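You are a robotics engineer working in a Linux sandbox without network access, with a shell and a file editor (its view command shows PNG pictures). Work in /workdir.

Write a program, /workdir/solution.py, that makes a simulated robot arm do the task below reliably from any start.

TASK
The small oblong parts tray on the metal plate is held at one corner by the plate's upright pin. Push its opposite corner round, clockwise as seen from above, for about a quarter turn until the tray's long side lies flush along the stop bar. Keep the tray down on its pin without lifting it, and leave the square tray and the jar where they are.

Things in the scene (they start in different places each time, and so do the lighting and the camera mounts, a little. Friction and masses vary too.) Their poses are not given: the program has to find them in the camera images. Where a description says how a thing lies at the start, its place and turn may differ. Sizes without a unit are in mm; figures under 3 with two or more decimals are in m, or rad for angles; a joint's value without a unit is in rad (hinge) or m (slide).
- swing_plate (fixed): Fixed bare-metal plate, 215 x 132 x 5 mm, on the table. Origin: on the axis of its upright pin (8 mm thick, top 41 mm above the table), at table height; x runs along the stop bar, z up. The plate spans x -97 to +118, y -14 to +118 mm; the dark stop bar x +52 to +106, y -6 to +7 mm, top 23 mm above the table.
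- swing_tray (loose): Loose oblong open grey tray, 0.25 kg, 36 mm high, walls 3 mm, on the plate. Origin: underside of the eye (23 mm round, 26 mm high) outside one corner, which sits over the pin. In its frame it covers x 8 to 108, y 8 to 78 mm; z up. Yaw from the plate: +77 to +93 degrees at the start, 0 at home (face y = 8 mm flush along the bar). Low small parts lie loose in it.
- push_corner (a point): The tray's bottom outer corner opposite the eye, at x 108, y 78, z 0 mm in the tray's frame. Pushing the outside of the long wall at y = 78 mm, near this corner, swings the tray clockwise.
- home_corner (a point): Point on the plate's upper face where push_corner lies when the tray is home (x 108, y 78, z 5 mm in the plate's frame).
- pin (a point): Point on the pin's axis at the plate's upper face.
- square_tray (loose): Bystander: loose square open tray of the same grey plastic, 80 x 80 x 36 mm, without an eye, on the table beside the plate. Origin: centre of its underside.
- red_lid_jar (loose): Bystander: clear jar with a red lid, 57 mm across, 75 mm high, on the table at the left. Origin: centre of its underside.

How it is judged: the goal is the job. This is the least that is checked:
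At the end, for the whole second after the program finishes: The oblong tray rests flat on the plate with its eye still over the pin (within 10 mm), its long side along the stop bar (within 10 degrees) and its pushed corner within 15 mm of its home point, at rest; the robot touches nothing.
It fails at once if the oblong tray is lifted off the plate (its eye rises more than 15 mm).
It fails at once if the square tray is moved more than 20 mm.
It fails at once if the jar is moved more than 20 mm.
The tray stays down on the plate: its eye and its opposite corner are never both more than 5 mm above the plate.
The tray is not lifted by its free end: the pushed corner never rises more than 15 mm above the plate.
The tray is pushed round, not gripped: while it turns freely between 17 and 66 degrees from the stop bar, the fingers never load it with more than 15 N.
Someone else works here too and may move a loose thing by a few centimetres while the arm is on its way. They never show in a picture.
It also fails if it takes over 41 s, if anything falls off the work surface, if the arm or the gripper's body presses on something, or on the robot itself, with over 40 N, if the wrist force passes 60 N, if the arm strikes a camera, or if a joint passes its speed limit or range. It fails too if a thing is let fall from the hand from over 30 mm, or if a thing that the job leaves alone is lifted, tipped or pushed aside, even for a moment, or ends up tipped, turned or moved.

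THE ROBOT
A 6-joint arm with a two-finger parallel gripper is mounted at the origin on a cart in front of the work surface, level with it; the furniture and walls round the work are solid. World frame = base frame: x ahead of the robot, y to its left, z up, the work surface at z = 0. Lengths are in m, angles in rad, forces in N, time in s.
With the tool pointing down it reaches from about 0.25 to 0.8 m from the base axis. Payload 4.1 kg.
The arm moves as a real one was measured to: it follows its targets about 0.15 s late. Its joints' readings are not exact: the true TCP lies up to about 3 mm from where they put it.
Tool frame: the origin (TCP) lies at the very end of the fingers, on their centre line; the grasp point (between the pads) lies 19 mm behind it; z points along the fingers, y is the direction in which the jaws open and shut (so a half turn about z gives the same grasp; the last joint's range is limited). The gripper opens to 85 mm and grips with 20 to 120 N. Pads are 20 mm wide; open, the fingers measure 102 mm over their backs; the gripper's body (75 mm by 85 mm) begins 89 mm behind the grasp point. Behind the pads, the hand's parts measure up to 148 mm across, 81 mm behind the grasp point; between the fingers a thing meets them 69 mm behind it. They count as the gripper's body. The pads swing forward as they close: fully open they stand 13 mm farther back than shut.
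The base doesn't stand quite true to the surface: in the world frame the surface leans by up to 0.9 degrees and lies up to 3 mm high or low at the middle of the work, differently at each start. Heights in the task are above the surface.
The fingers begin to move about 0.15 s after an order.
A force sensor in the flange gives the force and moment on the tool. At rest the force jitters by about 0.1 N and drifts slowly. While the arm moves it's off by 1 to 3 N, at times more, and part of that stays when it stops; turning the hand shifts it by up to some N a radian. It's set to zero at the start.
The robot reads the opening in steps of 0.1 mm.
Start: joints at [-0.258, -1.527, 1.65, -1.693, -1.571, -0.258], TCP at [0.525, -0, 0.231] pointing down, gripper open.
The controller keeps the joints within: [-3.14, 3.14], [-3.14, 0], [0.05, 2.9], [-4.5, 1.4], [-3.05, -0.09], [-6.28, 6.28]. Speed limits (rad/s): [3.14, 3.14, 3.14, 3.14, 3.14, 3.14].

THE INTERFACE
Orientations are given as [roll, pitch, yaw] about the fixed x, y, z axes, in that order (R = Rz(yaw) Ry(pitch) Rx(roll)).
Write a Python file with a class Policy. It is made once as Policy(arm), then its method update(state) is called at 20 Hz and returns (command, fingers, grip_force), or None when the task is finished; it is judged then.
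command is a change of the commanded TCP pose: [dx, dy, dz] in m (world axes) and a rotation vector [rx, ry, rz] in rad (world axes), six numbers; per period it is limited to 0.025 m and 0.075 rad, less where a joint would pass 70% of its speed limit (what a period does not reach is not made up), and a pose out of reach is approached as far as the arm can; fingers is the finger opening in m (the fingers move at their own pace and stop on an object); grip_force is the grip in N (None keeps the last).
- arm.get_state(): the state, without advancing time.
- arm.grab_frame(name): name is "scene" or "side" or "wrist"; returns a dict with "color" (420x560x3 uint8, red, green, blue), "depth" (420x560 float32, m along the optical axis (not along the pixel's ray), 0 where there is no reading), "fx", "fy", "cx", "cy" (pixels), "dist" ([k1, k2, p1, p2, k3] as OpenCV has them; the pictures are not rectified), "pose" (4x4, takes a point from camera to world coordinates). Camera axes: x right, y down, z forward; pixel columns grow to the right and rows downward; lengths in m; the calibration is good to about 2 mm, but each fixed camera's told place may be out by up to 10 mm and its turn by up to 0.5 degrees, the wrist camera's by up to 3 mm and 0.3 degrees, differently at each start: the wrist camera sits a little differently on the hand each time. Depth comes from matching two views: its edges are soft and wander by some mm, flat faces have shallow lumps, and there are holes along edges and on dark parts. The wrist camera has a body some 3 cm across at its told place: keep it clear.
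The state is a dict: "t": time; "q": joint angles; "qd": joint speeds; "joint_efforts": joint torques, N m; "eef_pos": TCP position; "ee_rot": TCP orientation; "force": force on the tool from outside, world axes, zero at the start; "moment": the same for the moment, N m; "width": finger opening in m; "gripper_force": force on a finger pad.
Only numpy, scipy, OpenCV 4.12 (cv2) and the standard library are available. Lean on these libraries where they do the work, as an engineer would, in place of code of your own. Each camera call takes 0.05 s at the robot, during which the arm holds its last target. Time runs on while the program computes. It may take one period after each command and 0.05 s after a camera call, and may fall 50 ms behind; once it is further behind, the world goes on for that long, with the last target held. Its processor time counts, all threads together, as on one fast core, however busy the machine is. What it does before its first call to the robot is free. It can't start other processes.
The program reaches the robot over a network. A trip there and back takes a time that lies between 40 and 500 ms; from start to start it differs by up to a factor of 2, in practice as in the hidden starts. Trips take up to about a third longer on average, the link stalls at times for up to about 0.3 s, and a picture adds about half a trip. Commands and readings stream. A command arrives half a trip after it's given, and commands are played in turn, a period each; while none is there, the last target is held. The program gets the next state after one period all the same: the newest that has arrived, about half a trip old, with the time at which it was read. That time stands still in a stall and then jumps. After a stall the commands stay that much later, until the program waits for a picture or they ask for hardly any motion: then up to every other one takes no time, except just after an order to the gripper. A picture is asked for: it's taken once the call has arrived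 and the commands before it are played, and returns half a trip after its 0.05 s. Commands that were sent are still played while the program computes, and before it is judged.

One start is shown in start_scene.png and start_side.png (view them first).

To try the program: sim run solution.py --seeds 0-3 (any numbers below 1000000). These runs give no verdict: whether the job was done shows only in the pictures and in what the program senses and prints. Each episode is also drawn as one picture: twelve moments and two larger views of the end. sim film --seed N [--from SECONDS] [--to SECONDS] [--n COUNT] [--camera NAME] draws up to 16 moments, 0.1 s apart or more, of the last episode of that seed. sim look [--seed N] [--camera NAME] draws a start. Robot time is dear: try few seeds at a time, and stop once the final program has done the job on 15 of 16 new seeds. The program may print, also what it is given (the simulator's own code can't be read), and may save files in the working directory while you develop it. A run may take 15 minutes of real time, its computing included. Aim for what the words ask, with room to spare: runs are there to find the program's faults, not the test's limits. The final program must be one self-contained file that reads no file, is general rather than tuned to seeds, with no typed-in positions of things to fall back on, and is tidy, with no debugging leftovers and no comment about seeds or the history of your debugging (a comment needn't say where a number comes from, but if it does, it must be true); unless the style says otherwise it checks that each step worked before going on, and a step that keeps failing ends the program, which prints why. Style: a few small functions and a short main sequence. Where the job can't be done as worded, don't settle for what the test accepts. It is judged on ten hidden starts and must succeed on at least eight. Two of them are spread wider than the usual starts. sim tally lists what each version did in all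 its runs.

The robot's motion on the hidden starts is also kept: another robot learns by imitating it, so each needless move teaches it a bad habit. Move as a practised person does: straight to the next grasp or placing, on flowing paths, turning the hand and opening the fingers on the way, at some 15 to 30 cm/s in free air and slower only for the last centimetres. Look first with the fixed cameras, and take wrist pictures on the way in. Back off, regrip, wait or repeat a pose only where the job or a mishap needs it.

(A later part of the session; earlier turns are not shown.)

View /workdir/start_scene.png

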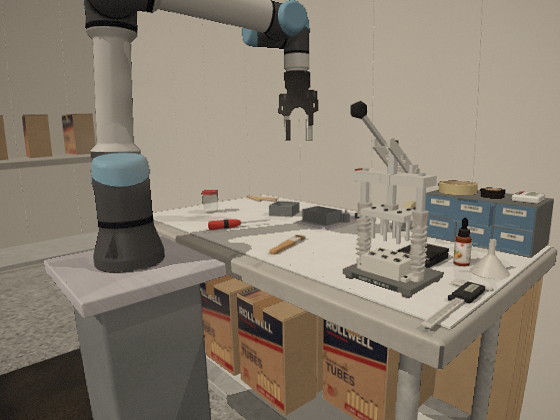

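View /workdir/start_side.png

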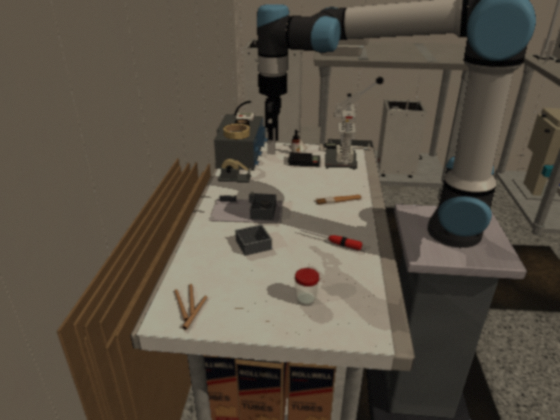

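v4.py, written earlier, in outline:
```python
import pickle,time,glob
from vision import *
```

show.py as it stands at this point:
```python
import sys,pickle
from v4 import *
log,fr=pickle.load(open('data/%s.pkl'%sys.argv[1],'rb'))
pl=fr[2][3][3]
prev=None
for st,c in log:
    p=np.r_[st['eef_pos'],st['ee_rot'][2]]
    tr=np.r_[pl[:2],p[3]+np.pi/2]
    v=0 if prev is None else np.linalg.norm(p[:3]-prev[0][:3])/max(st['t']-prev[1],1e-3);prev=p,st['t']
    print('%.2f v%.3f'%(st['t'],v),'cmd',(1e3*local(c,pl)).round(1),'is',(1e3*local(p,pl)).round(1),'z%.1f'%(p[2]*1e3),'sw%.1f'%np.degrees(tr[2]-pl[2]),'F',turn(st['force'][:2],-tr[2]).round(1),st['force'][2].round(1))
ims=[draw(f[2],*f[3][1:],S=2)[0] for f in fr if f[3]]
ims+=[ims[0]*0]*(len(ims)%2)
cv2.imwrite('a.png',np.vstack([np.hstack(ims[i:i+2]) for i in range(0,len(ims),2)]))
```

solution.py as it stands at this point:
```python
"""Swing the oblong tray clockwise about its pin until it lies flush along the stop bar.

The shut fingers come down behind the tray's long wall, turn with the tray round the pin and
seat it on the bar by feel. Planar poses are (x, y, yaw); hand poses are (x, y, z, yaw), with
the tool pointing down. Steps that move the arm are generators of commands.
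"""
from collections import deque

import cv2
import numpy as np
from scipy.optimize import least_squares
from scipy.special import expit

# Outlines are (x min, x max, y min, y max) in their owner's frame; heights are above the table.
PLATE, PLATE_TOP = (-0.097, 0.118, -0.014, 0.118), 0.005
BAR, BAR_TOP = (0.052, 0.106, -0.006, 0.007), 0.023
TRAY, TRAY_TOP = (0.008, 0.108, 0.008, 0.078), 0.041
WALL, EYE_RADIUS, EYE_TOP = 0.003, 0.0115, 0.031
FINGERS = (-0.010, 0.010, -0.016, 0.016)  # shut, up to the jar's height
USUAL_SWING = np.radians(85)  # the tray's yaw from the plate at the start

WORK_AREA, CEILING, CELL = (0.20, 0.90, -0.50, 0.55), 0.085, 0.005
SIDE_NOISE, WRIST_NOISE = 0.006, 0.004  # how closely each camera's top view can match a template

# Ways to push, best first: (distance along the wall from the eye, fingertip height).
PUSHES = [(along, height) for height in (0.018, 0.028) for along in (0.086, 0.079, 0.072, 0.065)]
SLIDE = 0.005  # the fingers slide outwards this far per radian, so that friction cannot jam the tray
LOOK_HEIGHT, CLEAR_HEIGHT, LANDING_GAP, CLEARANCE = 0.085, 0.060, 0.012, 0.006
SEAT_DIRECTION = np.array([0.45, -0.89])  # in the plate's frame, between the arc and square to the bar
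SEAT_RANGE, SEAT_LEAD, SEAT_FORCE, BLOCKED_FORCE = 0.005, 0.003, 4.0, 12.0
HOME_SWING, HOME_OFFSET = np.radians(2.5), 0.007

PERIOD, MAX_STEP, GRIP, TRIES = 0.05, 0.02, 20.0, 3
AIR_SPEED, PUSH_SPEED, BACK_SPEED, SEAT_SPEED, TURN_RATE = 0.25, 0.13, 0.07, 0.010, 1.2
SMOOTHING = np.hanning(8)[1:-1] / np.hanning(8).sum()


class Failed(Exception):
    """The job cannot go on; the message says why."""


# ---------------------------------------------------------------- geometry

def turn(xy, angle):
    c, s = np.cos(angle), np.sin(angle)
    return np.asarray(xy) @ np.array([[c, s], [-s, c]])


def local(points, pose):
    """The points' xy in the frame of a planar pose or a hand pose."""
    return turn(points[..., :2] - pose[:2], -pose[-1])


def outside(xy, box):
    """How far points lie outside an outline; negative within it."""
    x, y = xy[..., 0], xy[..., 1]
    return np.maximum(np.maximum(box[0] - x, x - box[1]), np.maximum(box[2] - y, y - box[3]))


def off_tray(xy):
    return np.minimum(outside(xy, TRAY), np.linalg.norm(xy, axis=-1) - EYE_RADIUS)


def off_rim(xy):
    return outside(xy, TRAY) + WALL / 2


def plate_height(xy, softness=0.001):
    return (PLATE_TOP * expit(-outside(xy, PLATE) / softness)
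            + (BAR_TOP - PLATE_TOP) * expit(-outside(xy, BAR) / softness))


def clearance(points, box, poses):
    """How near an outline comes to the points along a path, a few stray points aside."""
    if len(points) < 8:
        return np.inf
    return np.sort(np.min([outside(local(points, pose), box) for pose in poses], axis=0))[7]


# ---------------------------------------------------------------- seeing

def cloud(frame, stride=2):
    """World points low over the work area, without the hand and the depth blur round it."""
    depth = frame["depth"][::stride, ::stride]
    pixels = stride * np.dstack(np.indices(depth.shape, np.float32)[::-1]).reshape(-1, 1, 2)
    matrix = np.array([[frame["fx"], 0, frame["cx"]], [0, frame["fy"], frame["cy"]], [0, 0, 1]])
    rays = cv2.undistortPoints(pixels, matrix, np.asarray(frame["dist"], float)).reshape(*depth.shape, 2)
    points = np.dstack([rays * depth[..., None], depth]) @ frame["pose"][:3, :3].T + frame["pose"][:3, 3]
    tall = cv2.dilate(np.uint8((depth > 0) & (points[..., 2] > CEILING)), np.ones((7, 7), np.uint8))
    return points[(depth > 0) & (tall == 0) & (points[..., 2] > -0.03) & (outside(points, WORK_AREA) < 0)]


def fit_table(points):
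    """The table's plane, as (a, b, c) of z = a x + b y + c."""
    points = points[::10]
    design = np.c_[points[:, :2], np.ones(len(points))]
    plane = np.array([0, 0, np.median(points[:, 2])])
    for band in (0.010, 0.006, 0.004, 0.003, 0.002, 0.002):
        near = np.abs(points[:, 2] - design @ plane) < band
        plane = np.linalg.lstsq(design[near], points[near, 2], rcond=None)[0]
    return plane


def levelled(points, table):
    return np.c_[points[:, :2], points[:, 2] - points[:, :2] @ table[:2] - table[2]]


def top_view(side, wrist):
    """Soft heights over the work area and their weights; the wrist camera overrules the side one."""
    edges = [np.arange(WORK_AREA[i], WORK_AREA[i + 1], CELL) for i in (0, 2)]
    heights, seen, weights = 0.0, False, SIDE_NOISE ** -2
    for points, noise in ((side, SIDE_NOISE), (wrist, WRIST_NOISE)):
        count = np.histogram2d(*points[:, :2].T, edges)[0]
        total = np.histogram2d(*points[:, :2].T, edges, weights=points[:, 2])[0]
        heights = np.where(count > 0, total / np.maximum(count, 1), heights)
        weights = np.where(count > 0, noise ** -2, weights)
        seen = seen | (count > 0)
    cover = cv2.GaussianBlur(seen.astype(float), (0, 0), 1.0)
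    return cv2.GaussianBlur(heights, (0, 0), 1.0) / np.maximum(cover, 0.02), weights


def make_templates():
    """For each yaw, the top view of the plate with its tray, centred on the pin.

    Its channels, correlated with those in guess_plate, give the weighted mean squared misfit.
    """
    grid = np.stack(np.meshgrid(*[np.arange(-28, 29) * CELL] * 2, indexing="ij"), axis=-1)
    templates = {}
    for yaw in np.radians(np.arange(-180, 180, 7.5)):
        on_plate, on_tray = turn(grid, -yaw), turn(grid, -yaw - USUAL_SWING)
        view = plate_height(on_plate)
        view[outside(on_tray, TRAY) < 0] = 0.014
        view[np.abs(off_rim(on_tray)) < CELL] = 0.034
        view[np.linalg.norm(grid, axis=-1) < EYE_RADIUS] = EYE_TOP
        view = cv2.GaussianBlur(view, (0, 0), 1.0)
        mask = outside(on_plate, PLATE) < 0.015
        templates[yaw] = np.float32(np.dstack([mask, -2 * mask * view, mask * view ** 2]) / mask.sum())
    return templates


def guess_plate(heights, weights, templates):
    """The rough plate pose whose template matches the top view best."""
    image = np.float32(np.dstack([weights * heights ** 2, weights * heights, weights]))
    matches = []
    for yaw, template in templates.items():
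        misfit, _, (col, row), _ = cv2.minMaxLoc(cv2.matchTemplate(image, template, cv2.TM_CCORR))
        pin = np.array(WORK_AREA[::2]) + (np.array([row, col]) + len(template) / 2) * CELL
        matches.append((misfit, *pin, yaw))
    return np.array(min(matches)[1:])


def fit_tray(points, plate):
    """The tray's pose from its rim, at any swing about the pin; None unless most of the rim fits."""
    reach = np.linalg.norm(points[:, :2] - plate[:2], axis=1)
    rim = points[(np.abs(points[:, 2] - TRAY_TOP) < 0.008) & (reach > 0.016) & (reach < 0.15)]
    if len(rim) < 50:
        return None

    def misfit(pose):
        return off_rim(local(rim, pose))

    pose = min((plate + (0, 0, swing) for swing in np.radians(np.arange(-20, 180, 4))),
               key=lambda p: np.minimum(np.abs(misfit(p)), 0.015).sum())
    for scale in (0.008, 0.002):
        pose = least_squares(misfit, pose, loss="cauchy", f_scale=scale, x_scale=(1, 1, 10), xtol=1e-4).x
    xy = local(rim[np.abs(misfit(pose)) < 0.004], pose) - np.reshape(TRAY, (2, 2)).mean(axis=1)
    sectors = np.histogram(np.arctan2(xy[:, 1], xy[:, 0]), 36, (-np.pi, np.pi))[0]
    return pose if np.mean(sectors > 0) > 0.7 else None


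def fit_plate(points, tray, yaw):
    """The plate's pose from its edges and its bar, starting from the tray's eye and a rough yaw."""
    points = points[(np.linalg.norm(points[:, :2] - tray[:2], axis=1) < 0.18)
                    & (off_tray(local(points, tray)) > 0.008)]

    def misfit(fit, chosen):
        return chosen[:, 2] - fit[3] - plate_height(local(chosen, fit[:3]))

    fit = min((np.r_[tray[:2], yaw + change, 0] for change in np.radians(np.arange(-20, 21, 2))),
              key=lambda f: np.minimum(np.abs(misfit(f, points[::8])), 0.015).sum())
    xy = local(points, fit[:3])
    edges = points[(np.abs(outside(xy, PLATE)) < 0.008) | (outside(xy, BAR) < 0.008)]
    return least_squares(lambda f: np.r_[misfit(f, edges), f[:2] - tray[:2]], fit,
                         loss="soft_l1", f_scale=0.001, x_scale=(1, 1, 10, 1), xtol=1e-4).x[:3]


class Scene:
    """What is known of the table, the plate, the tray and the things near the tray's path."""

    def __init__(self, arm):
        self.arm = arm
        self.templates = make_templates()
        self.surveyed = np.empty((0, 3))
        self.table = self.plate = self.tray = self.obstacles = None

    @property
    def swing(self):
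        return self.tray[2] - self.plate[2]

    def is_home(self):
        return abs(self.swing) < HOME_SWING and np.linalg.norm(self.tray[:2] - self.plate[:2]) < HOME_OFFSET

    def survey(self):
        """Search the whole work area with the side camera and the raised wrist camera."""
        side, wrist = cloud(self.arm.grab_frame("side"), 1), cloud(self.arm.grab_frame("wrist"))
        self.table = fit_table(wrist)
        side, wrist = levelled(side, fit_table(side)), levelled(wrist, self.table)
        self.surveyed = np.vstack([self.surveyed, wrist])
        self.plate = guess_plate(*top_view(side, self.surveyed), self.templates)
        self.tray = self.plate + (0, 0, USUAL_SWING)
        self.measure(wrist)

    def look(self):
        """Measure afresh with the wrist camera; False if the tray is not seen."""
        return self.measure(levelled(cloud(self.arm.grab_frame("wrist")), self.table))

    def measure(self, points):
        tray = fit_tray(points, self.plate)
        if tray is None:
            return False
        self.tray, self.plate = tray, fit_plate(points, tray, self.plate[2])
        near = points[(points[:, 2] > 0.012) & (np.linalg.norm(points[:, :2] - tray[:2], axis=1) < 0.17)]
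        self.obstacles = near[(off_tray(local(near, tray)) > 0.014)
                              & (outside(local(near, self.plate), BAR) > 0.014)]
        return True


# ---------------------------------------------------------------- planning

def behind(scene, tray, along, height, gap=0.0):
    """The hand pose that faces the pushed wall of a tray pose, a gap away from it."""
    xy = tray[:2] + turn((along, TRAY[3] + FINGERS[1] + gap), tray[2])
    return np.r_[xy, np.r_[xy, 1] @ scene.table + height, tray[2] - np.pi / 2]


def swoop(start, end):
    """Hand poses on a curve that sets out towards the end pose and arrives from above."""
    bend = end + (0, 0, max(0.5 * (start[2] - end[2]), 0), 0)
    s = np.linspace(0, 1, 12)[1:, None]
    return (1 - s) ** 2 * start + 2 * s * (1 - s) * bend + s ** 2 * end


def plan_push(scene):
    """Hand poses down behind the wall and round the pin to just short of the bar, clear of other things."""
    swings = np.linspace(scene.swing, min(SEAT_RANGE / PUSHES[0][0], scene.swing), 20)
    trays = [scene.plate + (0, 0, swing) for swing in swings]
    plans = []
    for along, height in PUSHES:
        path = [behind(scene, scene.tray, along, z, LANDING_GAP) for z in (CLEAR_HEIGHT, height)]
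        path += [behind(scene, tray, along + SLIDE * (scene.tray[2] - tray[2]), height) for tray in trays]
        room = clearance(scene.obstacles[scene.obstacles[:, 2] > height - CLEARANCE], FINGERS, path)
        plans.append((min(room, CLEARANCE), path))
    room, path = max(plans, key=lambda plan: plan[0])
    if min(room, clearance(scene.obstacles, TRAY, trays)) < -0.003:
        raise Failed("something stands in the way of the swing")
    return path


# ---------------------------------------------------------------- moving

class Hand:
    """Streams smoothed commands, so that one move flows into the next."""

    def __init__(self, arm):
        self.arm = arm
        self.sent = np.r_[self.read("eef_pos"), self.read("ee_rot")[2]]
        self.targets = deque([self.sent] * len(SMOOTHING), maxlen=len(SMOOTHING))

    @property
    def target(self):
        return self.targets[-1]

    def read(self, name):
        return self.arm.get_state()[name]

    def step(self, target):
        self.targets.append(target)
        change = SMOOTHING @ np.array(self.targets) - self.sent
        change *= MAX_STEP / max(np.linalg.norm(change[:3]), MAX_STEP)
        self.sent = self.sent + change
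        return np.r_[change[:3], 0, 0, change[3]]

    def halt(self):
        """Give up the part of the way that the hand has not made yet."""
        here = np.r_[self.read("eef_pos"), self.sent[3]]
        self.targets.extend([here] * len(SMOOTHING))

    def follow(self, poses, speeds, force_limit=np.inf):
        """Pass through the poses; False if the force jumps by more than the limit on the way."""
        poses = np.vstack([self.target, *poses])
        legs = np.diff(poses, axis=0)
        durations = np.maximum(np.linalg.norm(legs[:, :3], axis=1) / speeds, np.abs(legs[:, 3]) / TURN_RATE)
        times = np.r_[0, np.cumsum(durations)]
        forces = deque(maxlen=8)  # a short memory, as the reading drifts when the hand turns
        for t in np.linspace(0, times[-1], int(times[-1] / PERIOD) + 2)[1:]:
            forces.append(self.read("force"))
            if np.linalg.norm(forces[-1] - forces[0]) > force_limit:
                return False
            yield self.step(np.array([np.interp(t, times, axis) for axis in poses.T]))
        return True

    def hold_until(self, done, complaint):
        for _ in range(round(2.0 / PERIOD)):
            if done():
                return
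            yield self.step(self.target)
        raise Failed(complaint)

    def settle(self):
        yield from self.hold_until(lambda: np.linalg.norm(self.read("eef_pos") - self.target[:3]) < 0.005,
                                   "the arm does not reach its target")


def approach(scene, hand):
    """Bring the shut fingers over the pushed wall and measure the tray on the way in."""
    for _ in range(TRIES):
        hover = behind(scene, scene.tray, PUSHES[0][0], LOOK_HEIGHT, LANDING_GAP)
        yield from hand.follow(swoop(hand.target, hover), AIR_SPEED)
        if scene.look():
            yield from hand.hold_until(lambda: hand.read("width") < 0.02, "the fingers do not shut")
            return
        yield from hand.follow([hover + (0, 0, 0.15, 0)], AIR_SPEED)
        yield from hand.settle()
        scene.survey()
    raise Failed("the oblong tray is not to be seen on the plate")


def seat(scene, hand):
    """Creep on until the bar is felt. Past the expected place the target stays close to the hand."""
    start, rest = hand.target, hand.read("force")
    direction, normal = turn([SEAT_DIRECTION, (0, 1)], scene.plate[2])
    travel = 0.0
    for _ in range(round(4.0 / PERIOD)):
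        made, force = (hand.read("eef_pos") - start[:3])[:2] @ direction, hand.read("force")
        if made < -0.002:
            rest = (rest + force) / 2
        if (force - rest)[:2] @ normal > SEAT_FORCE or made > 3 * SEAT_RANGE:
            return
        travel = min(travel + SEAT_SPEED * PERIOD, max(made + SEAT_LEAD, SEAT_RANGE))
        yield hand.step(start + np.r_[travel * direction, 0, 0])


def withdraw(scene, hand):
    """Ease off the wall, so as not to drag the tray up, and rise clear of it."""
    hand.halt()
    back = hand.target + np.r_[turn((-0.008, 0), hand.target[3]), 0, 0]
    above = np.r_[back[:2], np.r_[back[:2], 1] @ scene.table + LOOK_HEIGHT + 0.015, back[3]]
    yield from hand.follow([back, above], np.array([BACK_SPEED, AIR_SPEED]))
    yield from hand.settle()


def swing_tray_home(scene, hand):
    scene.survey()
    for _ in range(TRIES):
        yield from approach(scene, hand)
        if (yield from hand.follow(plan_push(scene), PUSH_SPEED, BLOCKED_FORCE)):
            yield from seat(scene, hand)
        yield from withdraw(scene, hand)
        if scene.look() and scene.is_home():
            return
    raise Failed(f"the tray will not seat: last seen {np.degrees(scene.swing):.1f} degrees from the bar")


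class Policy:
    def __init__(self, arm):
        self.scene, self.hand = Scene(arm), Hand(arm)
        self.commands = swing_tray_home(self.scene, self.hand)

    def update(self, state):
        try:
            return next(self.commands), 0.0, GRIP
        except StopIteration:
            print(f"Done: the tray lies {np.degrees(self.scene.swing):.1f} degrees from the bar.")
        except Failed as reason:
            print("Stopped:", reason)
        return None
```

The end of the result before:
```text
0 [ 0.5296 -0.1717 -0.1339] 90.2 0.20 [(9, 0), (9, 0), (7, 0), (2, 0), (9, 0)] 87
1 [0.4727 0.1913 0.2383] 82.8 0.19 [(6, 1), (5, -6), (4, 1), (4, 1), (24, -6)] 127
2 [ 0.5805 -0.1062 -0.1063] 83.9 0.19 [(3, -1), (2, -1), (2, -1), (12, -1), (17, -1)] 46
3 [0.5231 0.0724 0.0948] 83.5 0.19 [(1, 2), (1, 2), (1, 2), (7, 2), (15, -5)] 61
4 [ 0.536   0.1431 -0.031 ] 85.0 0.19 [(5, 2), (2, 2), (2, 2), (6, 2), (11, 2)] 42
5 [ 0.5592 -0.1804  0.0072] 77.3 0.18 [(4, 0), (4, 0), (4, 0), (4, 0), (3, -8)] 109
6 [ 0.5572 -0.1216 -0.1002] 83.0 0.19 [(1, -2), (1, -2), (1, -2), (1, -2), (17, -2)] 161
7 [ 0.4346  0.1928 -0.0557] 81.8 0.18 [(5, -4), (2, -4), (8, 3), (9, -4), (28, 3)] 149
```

```bash
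cd /workdir; cat >> tail.py <<'E'
_pp=plan_push
def plan_push(scene):
    p=_pp(scene); o=scene.obstacles
    print('push at',np.round(1e3*local(p[1],scene.tray)),'h %.3f'%(p[1][2]-np.r_[p[1][:2],1]@scene.table),'n',len(o),'finger room %.3f'%clearance(o,FINGERS,p),'tray room %.3f'%clearance(o,TRAY,[scene.plate+(0,0,a) for a in np.linspace(0,scene.swing,20)]))
    return p
E
cat solution.py tail.py > dev.py; sim run dev.py --seeds 1-3;  sim run dev.py --seeds 7
```

```text
seed 1: ran (8.06 s, 0.17 s of it while the program computed)
  peaks (forces smoothed over 0.04 s; joint_speed as a share of its limit): {'wrist_N': 8.69, 'joint_speed': 0.33}
  printed:
    t 0.24 True plate [0.4734 0.1911 0.2439] swing 82.6 eye [ 0.7 -0.9] cpu 0.016
    t 2.02 True plate [0.475  0.1917 0.2382] swing 82.1 eye [ 0.1 -0. ] cpu 0.019
    push at [ 86. 100.] h 0.018 n 381 finger room 0.141 tray room 0.079
    t 6.73 True plate [0.4784 0.1903 0.2315] swing 0.3 eye [-0.1 -0.4] cpu 0.020
    Done: the tray lies 0.3 degrees from the bar.
    r_473_191
seed 2: ran (6.77 s, 0.17 s of it while the program computed)
  peaks (forces smoothed over 0.04 s; joint_speed as a share of its limit): {'wrist_N': 9.34, 'joint_speed': 0.35}
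  printed:
    t 0.33 True plate [ 0.5804 -0.106  -0.1114] swing 84.4 eye [0.  0.4] cpu 0.016
    t 1.23 True plate [ 0.5801 -0.1054 -0.1083] swing 84.3 eye [-0.  1.] cpu 0.020
    push at [ 86. 100.] h 0.018 n 0 finger room inf tray room inf
    t 5.45 True plate [ 0.5808 -0.1027 -0.1132] swing -0.7 eye [0.6 0.7] cpu 0.016
    Done: the tray lies -0.7 degrees from the bar.
    r_580_-106
seed 3: ran (7.28 s, 0.17 s of it while the program computed)
  peaks (forces smoothed over 0.04 s; joint_speed as a share of its limit): {'wrist_N': 8.88, 'joint_speed': 0.34}
  printed:
    t 0.27 True plate [0.5226 0.0726 0.0834] swing 84.2 eye [-0.6 -1.7] cpu 0.012
    t 1.64 True plate [0.5239 0.0728 0.0897] swing 83.9 eye [-0.5  0.4] cpu 0.016
    push at [ 86. 100.] h 0.018 n 122 finger room 0.069 tray room 0.027
    t 5.94 True plate [0.5242 0.0718 0.087 ] swing -0.8 eye [-1.1  0.8] cpu 0.016
    Done: the tray lies -0.8 degrees from the bar.
    r_523_73
seed 1 drawn, picture: /workdir/pics/film_13_1.png
seed 2 drawn, picture: /workdir/pics/film_13_2.png
seed 3 drawn, picture: /workdir/pics/film_13_3.png
3 run
seed 7: ran (7.96 s, 0.17 s of it while the program computed)
  peaks (forces smoothed over 0.04 s; joint_speed as a share of its limit): {'wrist_N': 8.8, 'joint_speed': 0.3}
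  printed:
    t 0.25 True plate [ 0.4351  0.1924 -0.05  ] swing 81.7 eye [ 2.2 -1.7] cpu 0.016
    t 2.24 True plate [ 0.4378  0.1948 -0.0526] swing 81.4 eye [0.8 0.3] cpu 0.016
    push at [ 86. 100.] h 0.018 n 914 finger room 0.019 tray room 0.027
    t 6.63 True plate [ 0.4389  0.1934 -0.0573] swing -0.2 eye [-0.1 -0.4] cpu 0.020
    Done: the tray lies -0.2 degrees from the bar.
    r_435_192
seed 7 drawn, picture: /workdir/pics/film_14_7.png
1 run
```

```bash
cd /workdir; python show.py r_580_-106 | tail -50; python show.py r_473_191 | sed -n '25,60p'; cat > multi.py <<'E'
import sys,pickle
from v4 import *
rows=[]
for n in sys.argv[1:]:
    log,fr=pickle.load(open('data/%s.pkl'%n,'rb'))
    W=[f for f in fr if f[3]]
    rows.append(np.hstack([draw(f[2],*f[3][1:],S=1)[0] for f in (W[0],W[1],W[-1])]))
cv2.imwrite('a.png',np.vstack(rows))
E
python multi.py r_473_191 r_580_-106 r_523_73 r_435_192
```

View /workdir/a.png

```text
2.84 v0.127 cmd [ 28.5 122.6] is [ -4.5 124.5] z17.6 sw47.5 F [-1.9  1.1] -0.1
2.88 v0.127 cmd [ 34.7 121.2] is [  0.8 124.7] z17.6 sw45.1 F [-2.1  2.3] 0.5
2.94 v0.127 cmd [ 40.8 119.5] is [  8.2 124.7] z17.6 sw41.8 F [-2.1  1.4] 0.5
2.99 v0.127 cmd [ 46.9 117.4] is [ 14.6 124.3] z17.7 sw39.0 F [-1.9  0.2] 1.0
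3.03 v0.127 cmd [ 52.8 115.1] is [ 19.8 123.6] z17.7 sw36.6 F [-2.1  0.5] 1.2
3.08 v0.126 cmd [ 58.6 112.5] is [ 26.1 122.7] z17.7 sw33.8 F [-2.   0.6] 0.2
3.14 v0.126 cmd [ 64.2 109.5] is [ 33.3 121.2] z17.7 sw30.5 F [-2.6  0. ] 0.5
3.19 v0.127 cmd [ 69.7 106.3] is [ 39.4 119.5] z17.7 sw27.7 F [-2.9  0.5] 0.3
3.24 v0.127 cmd [ 75.1 102.8] is [ 45.4 117.6] z17.7 sw24.9 F [-2.5 -0.5] -0.2
3.29 v0.127 cmd [80.  99.3] is [ 51.4 115.3] z17.7 sw22.1 F [-2.2 -0.3] -0.3
3.34 v0.127 cmd [84.  96.2] is [ 57.2 112.7] z17.7 sw19.3 F [-1.6 -0.3] 0.9
3.39 v0.127 cmd [86.6 94. ] is [ 62.8 109.9] z17.7 sw16.5 F [-2.6 -0.1] 0.5
3.44 v0.126 cmd [87.9 92.8] is [ 68.3 106.8] z17.7 sw13.7 F [-2.8  0.5] 0.6
3.49 v0.123 cmd [88.4 92.1] is [ 73.5 103.5] z17.7 sw11.0 F [-3.  -0.1] -0.1
3.54 v0.112 cmd [88.6 91.7] is [ 78.1 100.4] z17.7 sw8.6 F [-1.3  0.1] 0.0
3.59 v0.093 cmd [88.8 91.3] is [81.8 97.6] z17.7 sw6.7 F [-1.9 -1. ] 0.3
3.64 v0.069 cmd [89.  90.8] is [84.5 95.4] z17.7 sw5.3 F [-2.6 -1. ] 0.7
3.69 v0.046 cmd [89.3 90.4] is [86.2 93.9] z17.7 sw4.4 F [-2.5 -0.7] 0.5
3.74 v0.030 cmd [89.5 89.9] is [87.3 92.9] z17.7 sw3.9 F [-2.6 -0.5] 0.2
3.79 v0.020 cmd [89.7 89.5] is [88.  92.2] z17.7 sw3.7 F [-2.7 -0.1] 0.2
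3.84 v0.015 cmd [89.9 89.2] is [88.5 91.6] z17.7 sw3.5 F [-2.9  0.2] 0.4
3.88 v0.013 cmd [90.  88.9] is [88.8 91.2] z17.7 sw3.4 F [-2.7  0.1] 0.2
3.94 v0.011 cmd [90.1 88.7] is [89.1 90.6] z17.7 sw3.4 F [-2.   0.4] 0.0
3.98 v0.010 cmd [90.2 88.5] is [89.3 90.2] z17.7 sw3.4 F [-2.4  0.2] -0.1
4.04 v0.009 cmd [90.3 88.2] is [89.6 89.7] z17.7 sw3.3 F [-2.1 -0.2] -0.3
4.09 v0.007 cmd [90.5 87.9] is [89.7 89.4] z17.7 sw3.3 F [-2.  -0.2] 0.0
4.14 v0.006 cmd [90.7 87.4] is [89.9 89.1] z17.7 sw3.3 F [-2.5 -0.3] -0.1
4.19 v0.005 cmd [90.9 87. ] is [90.  88.9] z17.7 sw3.3 F [-2.4  0. ] 0.0
4.24 v0.006 cmd [91.1 86.7] is [90.1 88.6] z17.7 sw3.3 F [-2.5  0.3] -0.3
4.29 v0.003 cmd [91.3 86.4] is [90.2 88.5] z17.7 sw3.3 F [-3.4  2.7] 0.6
4.34 v0.003 cmd [90.3 88.6] is [90.3 88.4] z17.6 sw3.4 F [-3.9  4.6] 1.6
4.39 v0.003 cmd [90.3 89.4] is [90.5 88.3] z17.6 sw3.4 F [-4.7  6.4] 2.3
4.44 v0.003 cmd [90.2 91. ] is [90.6 88.2] z17.7 sw3.4 F [-4.8  8.6] 2.6
4.49 v0.003 cmd [90.1 93. ] is [90.6 88.4] z17.6 sw3.4 F [-4.5  7.8] 2.9
4.54 v0.005 cmd [90.  94.9] is [90.6 88.6] z17.7 sw3.4 F [-3.1  3. ] 1.2
4.60 v0.007 cmd [89.9 96. ] is [90.4 89. ] z17.7 sw3.3 F [-2. -1.] 0.3
4.64 v0.020 cmd [89.9 96.3] is [90.3 89.7] z18.0 sw3.3 F [-2.  -1.2] 0.2
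4.69 v0.037 cmd [89.9 96.4] is [90.1 91.2] z19.1 sw3.3 F [-2.1 -1.5] -0.2
4.73 v0.062 cmd [89.9 96.4] is [89.9 92.5] z21.3 sw3.3 F [-1.5 -1. ] -0.7
4.73 v0.000 cmd [89.9 96.4] is [89.9 92.5] z21.3 sw3.3 F [-1.5 -1. ] -0.7
4.73 v0.000 cmd [89.9 96.4] is [89.9 92.5] z21.3 sw3.3 F [-1.5 -1. ] -0.7
4.73 v0.000 cmd [89.9 96.4] is [89.9 92.5] z21.3 sw3.3 F [-1.5 -1. ] -0.7
4.93 v0.139 cmd [89.9 96.4] is [90.3 96. ] z49.0 sw3.3 F [-2.5 -1. ] 0.9
4.99 v0.081 cmd [89.9 96.4] is [90.2 96.2] z53.7 sw3.3 F [-2.5 -1. ] -2.1
5.05 v0.104 cmd [89.9 96.4] is [89.7 96.3] z59.7 sw3.3 F [-3. -1.] -2.2
5.09 v0.158 cmd [89.9 96.4] is [89.7 96.4] z66.3 sw3.3 F [-1.9 -1.4] -2.3
5.14 v0.181 cmd [89.9 96.4] is [89.9 96.4] z75.3 sw3.3 F [-2.6 -1.6] -0.1
5.19 v0.170 cmd [89.9 96.4] is [90.2 96.4] z83.8 sw3.3 F [-1.8 -1.1] -0.2
5.24 v0.133 cmd [89.9 96.4] is [90.3 96.3] z90.5 sw3.3 F [-2.2 -0.7] 0.4
5.29 v0.087 cmd [89.9 96.4] is [90.3 96.4] z94.8 sw3.3 F [-2.4 -0.4] 0.2
1.62 v0.237 cmd [-74.7  49. ] is [-56.3  -7.6] z171.9 sw80.6 F [1.6 0.1] -0.6
1.67 v0.230 cmd [-77.8  58.8] is [-59.5   2.6] z167.6 sw80.9 F [0.9 0.3] 0.1
1.73 v0.234 cmd [-80.7  68.1] is [-63.2  14.6] z162.1 sw81.1 F [-0.1  0.2] 0.3
1.77 v0.238 cmd [-83.4  76.7] is [-65.9  23.1] z157.9 sw81.3 F [0.6 0. ] 0.4
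1.82 v0.240 cmd [-85.8  84.2] is [-69.1  33.3] z152.5 sw81.5 F [ 0.8 -0.7] 0.9
1.88 v0.241 cmd [-87.6  90. ] is [-72.8  45. ] z145.6 sw81.8 F [ 0.8 -1. ] 1.5
2.08 v0.212 cmd [-88.7  94. ] is [-83.9  78.2] z118.8 sw82.6 F [ 1.9 -0.7] -1.0
2.12 v0.085 cmd [-88.9  96.2] is [-84.8  80.7] z116.4 sw82.6 F [ 1.1 -0.1] -0.3
2.18 v0.070 cmd [-88.7  97.4] is [-85.3  83.4] z113.4 sw82.7 F [ 0.1 -1.1] 1.2
2.23 v0.120 cmd [-88.1  98. ] is [-86.   86.6] z108.3 sw82.7 F [ 0.2 -2. ] 1.1
2.28 v0.157 cmd [-87.6  98.4] is [-86.9  90. ] z101.3 sw82.8 F [ 0.8 -1.2] 1.4
2.33 v0.167 cmd [-87.3  98.7] is [-87.6  92.4] z94.8 sw82.8 F [ 0.6 -0.6] 0.7
2.38 v0.161 cmd [-87.2  98.9] is [-88.   94.9] z85.7 sw82.7 F [ 1.1 -0.7] 0.2
2.43 v0.144 cmd [-87.1  98.9] is [-88.1  96.4] z78.7 sw82.6 F [-0.   0.3] 0.1
2.48 v0.133 cmd [-87.1  98.9] is [-87.9  97.2] z73.2 sw82.5 F [ 0.4 -0.6] 0.0
2.53 v0.130 cmd [-87.   98.9] is [-87.5  98. ] z65.7 sw82.3 F [ 1.2 -0.3] 0.5
2.58 v0.129 cmd [-86.1  98.7] is [-87.3  98.4] z59.3 sw82.2 F [ 1.1 -0.8] 0.4
2.63 v0.128 cmd [-83.8  98.6] is [-87.1  98.6] z52.9 sw82.2 F [ 0.6 -0.6] 0.9
2.68 v0.128 cmd [-79.9  98.8] is [-87.   98.8] z46.5 sw82.2 F [-0.1 -0.6] 0.8
2.73 v0.126 cmd [-74.9 100. ] is [-86.9  98.8] z40.2 sw82.1 F [0.3 0.1] 0.5
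2.77 v0.119 cmd [-69.5 102.2] is [-86.5  98.8] z35.2 sw82.1 F [0.4 0.4] 0.8
2.83 v0.106 cmd [-64.  105.2] is [-85.4  98.7] z30.1 sw82.0 F [0.2 0.1] 0.2
2.87 v0.093 cmd [-58.6 108.5] is [-83.7  98.8] z26.5 sw81.8 F [0.7 0.2] -0.3
2.93 v0.087 cmd [-52.9 111.5] is [-79.4  99.5] z22.8 sw81.0 F [-0.1  0.8] 0.4
2.98 v0.095 cmd [-47.2 114.3] is [-75.8 100.5] z21.4 sw80.0 F [-0.2  1.1] -0.5
3.03 v0.106 cmd [-41.3 116.7] is [-70.1 102.7] z20.3 sw77.9 F [-0.4  0.2] 0.4
3.08 v0.115 cmd [-35.2 118.9] is [-65.9 104.8] z19.8 sw76.1 F [-0.6  1.7] 0.6
3.12 v0.121 cmd [-29.1 120.7] is [-60.5 107.5] z19.5 sw73.6 F [-0.7  1.3] 1.5
3.17 v0.125 cmd [-22.9 122.2] is [-54.9 110.4] z19.3 sw70.9 F [-0.5  1.6] 1.2
3.23 v0.126 cmd [-16.6 123.4] is [-48.2 113.5] z19.2 sw67.7 F [-0.2  1.1] -0.2
3.28 v0.127 cmd [-10.2 124.3] is [-42.4 115.9] z19.1 sw64.9 F [-0.2  1.5] 0.3
3.33 v0.127 cmd [ -3.9 124.8] is [-36.4 118. ] z19.0 sw62.1 F [-1.1  2.6] -0.2
3.38 v0.127 cmd [  2.5 125. ] is [-31.3 119.6] z18.9 sw59.7 F [-1.5  2.1] 0.2
3.42 v0.127 cmd [  8.9 124.9] is [-26.2 121. ] z18.8 sw57.3 F [-0.6  1.2] 1.2
3.48 v0.128 cmd [ 15.3 124.5] is [-17.9 122.7] z18.7 sw53.5 F [-1.3  1.7] -0.0
3.53 v0.128 cmd [ 21.7 123.7] is [-11.6 123.7] z18.6 sw50.6 F [-2.6  3.9] 0.1
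```

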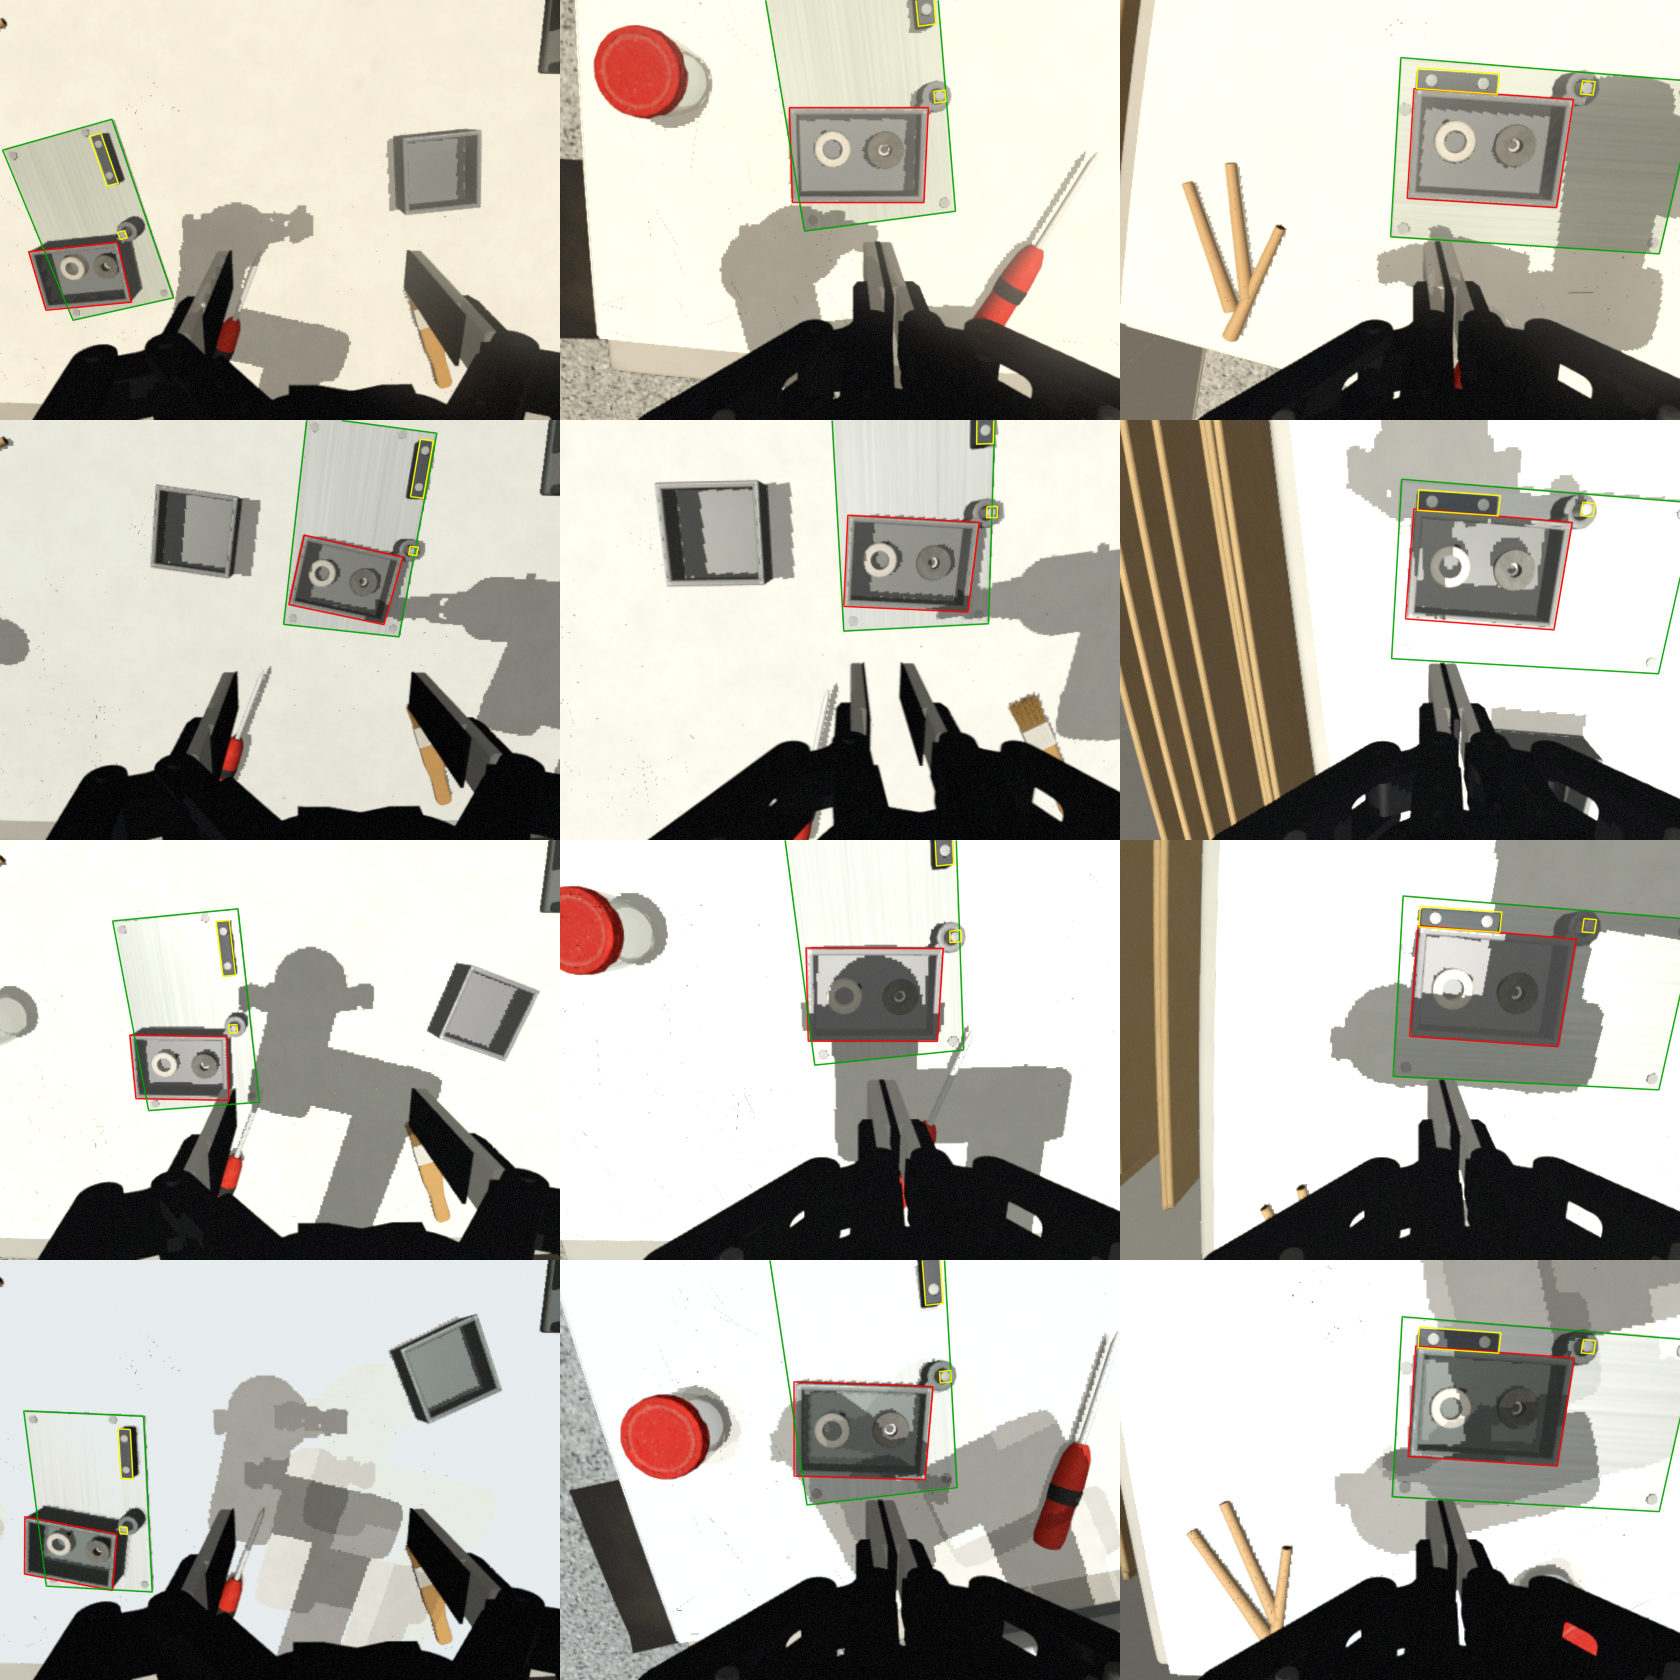

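```bash
cd /workdir; python - <<'E'
s=open('solution.py').read()
def rep(a,b):
    global s
    assert s.count(a)==1,a
    s=s.replace(a,b)
rep('''WORK_AREA, CEILING, CELL = (0.20, 0.90, -0.50, 0.55), 0.085, 0.005
''','''WORK_AREA, WORK_HEIGHTS, CELL = (0.20, 0.90, -0.50, 0.55), (-0.03, 0.11), 0.005
HAND_DEPTH = 0.195  # all of the hand lies less than this far below the wrist camera
LOW_THING, TALL_THING = 0.012, 0.029  # the square tray and the jar count as tall
''')
rep('''    tall = cv2.dilate(np.uint8((depth > 0) & (points[..., 2] > CEILING)), np.ones((7, 7), np.uint8))
    return points[(depth > 0) & (tall == 0) & (points[..., 2] > -0.03) & (outside(points, WORK_AREA) < 0)]
''','''    hand = (depth > 0) & (points[..., 2] > frame["pose"][2, 3] - HAND_DEPTH)
    points = points[(depth > 0) & (cv2.dilate(np.uint8(hand), np.ones((7, 7), np.uint8)) == 0)]
    low = (points[:, 2] > WORK_HEIGHTS[0]) & (points[:, 2] < WORK_HEIGHTS[1])
    return points[low & (outside(points, WORK_AREA) < 0)]
''')
rep("points[:, 2] > 0.012)","points[:, 2] > LOW_THING)")
rep('''    plans = []
''','''    heights, plans = scene.obstacles[:, 2], []
''')
rep("scene.obstacles[scene.obstacles[:, 2] > height - CLEARANCE]","scene.obstacles[heights > height - CLEARANCE]")
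rep('''clearance(scene.obstacles, TRAY, trays)) < -0.003:''','''clearance(scene.obstacles[heights > TALL_THING], TRAY, trays)) < -DEPTH_BLUR:''')
rep("LOW_THING, TALL_THING = 0.012, 0.029  #","DEPTH_BLUR = 0.006  # things look up to this much wider than they are\nLOW_THING, TALL_THING = 0.012, 0.029  #")
rep("np.radians(2.5), 0.007","np.radians(2), 0.007")
open('solution.py','w').write(s)
E
cat > inj1.py <<'E'

# first estimate off by 17 degrees (as if the tray had been turned), and the first seating skipped 12 degrees short
_sv=Scene.survey
def _s(self):
    _sv(self); self.tray=self.tray-(0,0,.3)
Scene.survey=_s
_n=[0]; _p2=plan_push; _seat=seat
def plan_push(sc):
    _n[0]+=1; p=_p2(sc); return p[:-2] if _n[0]==1 else p
def seat(sc,h):
    if _n[0]>1: yield from _seat(sc,h)
E
cat > inj2.py <<'E'

# first guess 25 cm wrong, so the look on the way in fails
_sv=Scene.survey; _n=[0]
def _s(self):
    _sv(self); _n[0]+=1
    if _n[0]==1:
        d=np.array([0,-.25*np.sign(self.plate[1]),0]); self.tray=self.tray+d; self.plate=self.plate+d
Scene.survey=_s
E
cat solution.py tail.py inj1.py > dev1.py; cat solution.py tail.py inj2.py > dev2.py; sim run dev1.py --seeds 10; sim run dev2.py --seeds 11
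```

```text
seed 10: ran (10.05 s, 0.17 s of it while the program computed)
  peaks (forces smoothed over 0.04 s; joint_speed as a share of its limit): {'wrist_N': 10.47, 'joint_speed': 0.36}
  printed:
    t 0.26 True plate [ 0.5439 -0.1528 -0.0806] swing 86.3 eye [0.6 1.3] cpu 0.012
    t 1.36 True plate [ 0.5442 -0.1521 -0.0792] swing 86.2 eye [0.3 1.3] cpu 0.016
    push at [ 86. 100.] h 0.018 n 0 finger room inf tray room inf
    t 4.54 True plate [ 0.5464 -0.1527 -0.0848] swing 24.2 eye [0.2 1. ] cpu 0.028
    t 4.79 True plate [ 0.5465 -0.1527 -0.0831] swing 24.0 eye [0.1 1.2] cpu 0.024
    push at [ 86. 100.] h 0.018 n 0 finger room inf tray room inf
    t 8.72 True plate [ 0.5468 -0.1538 -0.0853] swing -0.1 eye [-0.6  0. ] cpu 0.015
    Done: the tray lies -0.1 degrees from the bar.
    r_544_-153
seed 10 drawn, picture: /workdir/pics/film_15_10.png
1 run
seed 11: ran (10.57 s, 0.35 s of it while the program computed)
  peaks (forces smoothed over 0.04 s; joint_speed as a share of its limit): {'wrist_N': 10.22, 'joint_speed': 0.36}
  printed:
    t 0.27 True plate [ 0.5454 -0.0845 -0.1313] swing 87.5 eye [0.2 0.8] cpu 0.016
    t 1.98 False plate [ 0.5454  0.1655 -0.1313] swing 87.5 eye [0.2 0.8] cpu 0.012
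    t 3.29 False plate [ 0.5425 -0.0875 -0.1309] swing 85.0 eye [0. 0.] cpu 0.004
    t 5.04 True plate [ 0.5458 -0.0833 -0.1325] swing 87.9 eye [-0.7  1.6] cpu 0.016
    push at [ 86. 100.] h 0.018 n 274 finger room 0.014 tray room 0.022
    t 9.23 True plate [ 0.5458 -0.0799 -0.1346] swing -0.6 eye [1.1 0.9] cpu 0.015
    Done: the tray lies -0.6 degrees from the bar.
    r_545_-84
seed 11 drawn, picture: /workdir/pics/film_16_11.png
1 run
```

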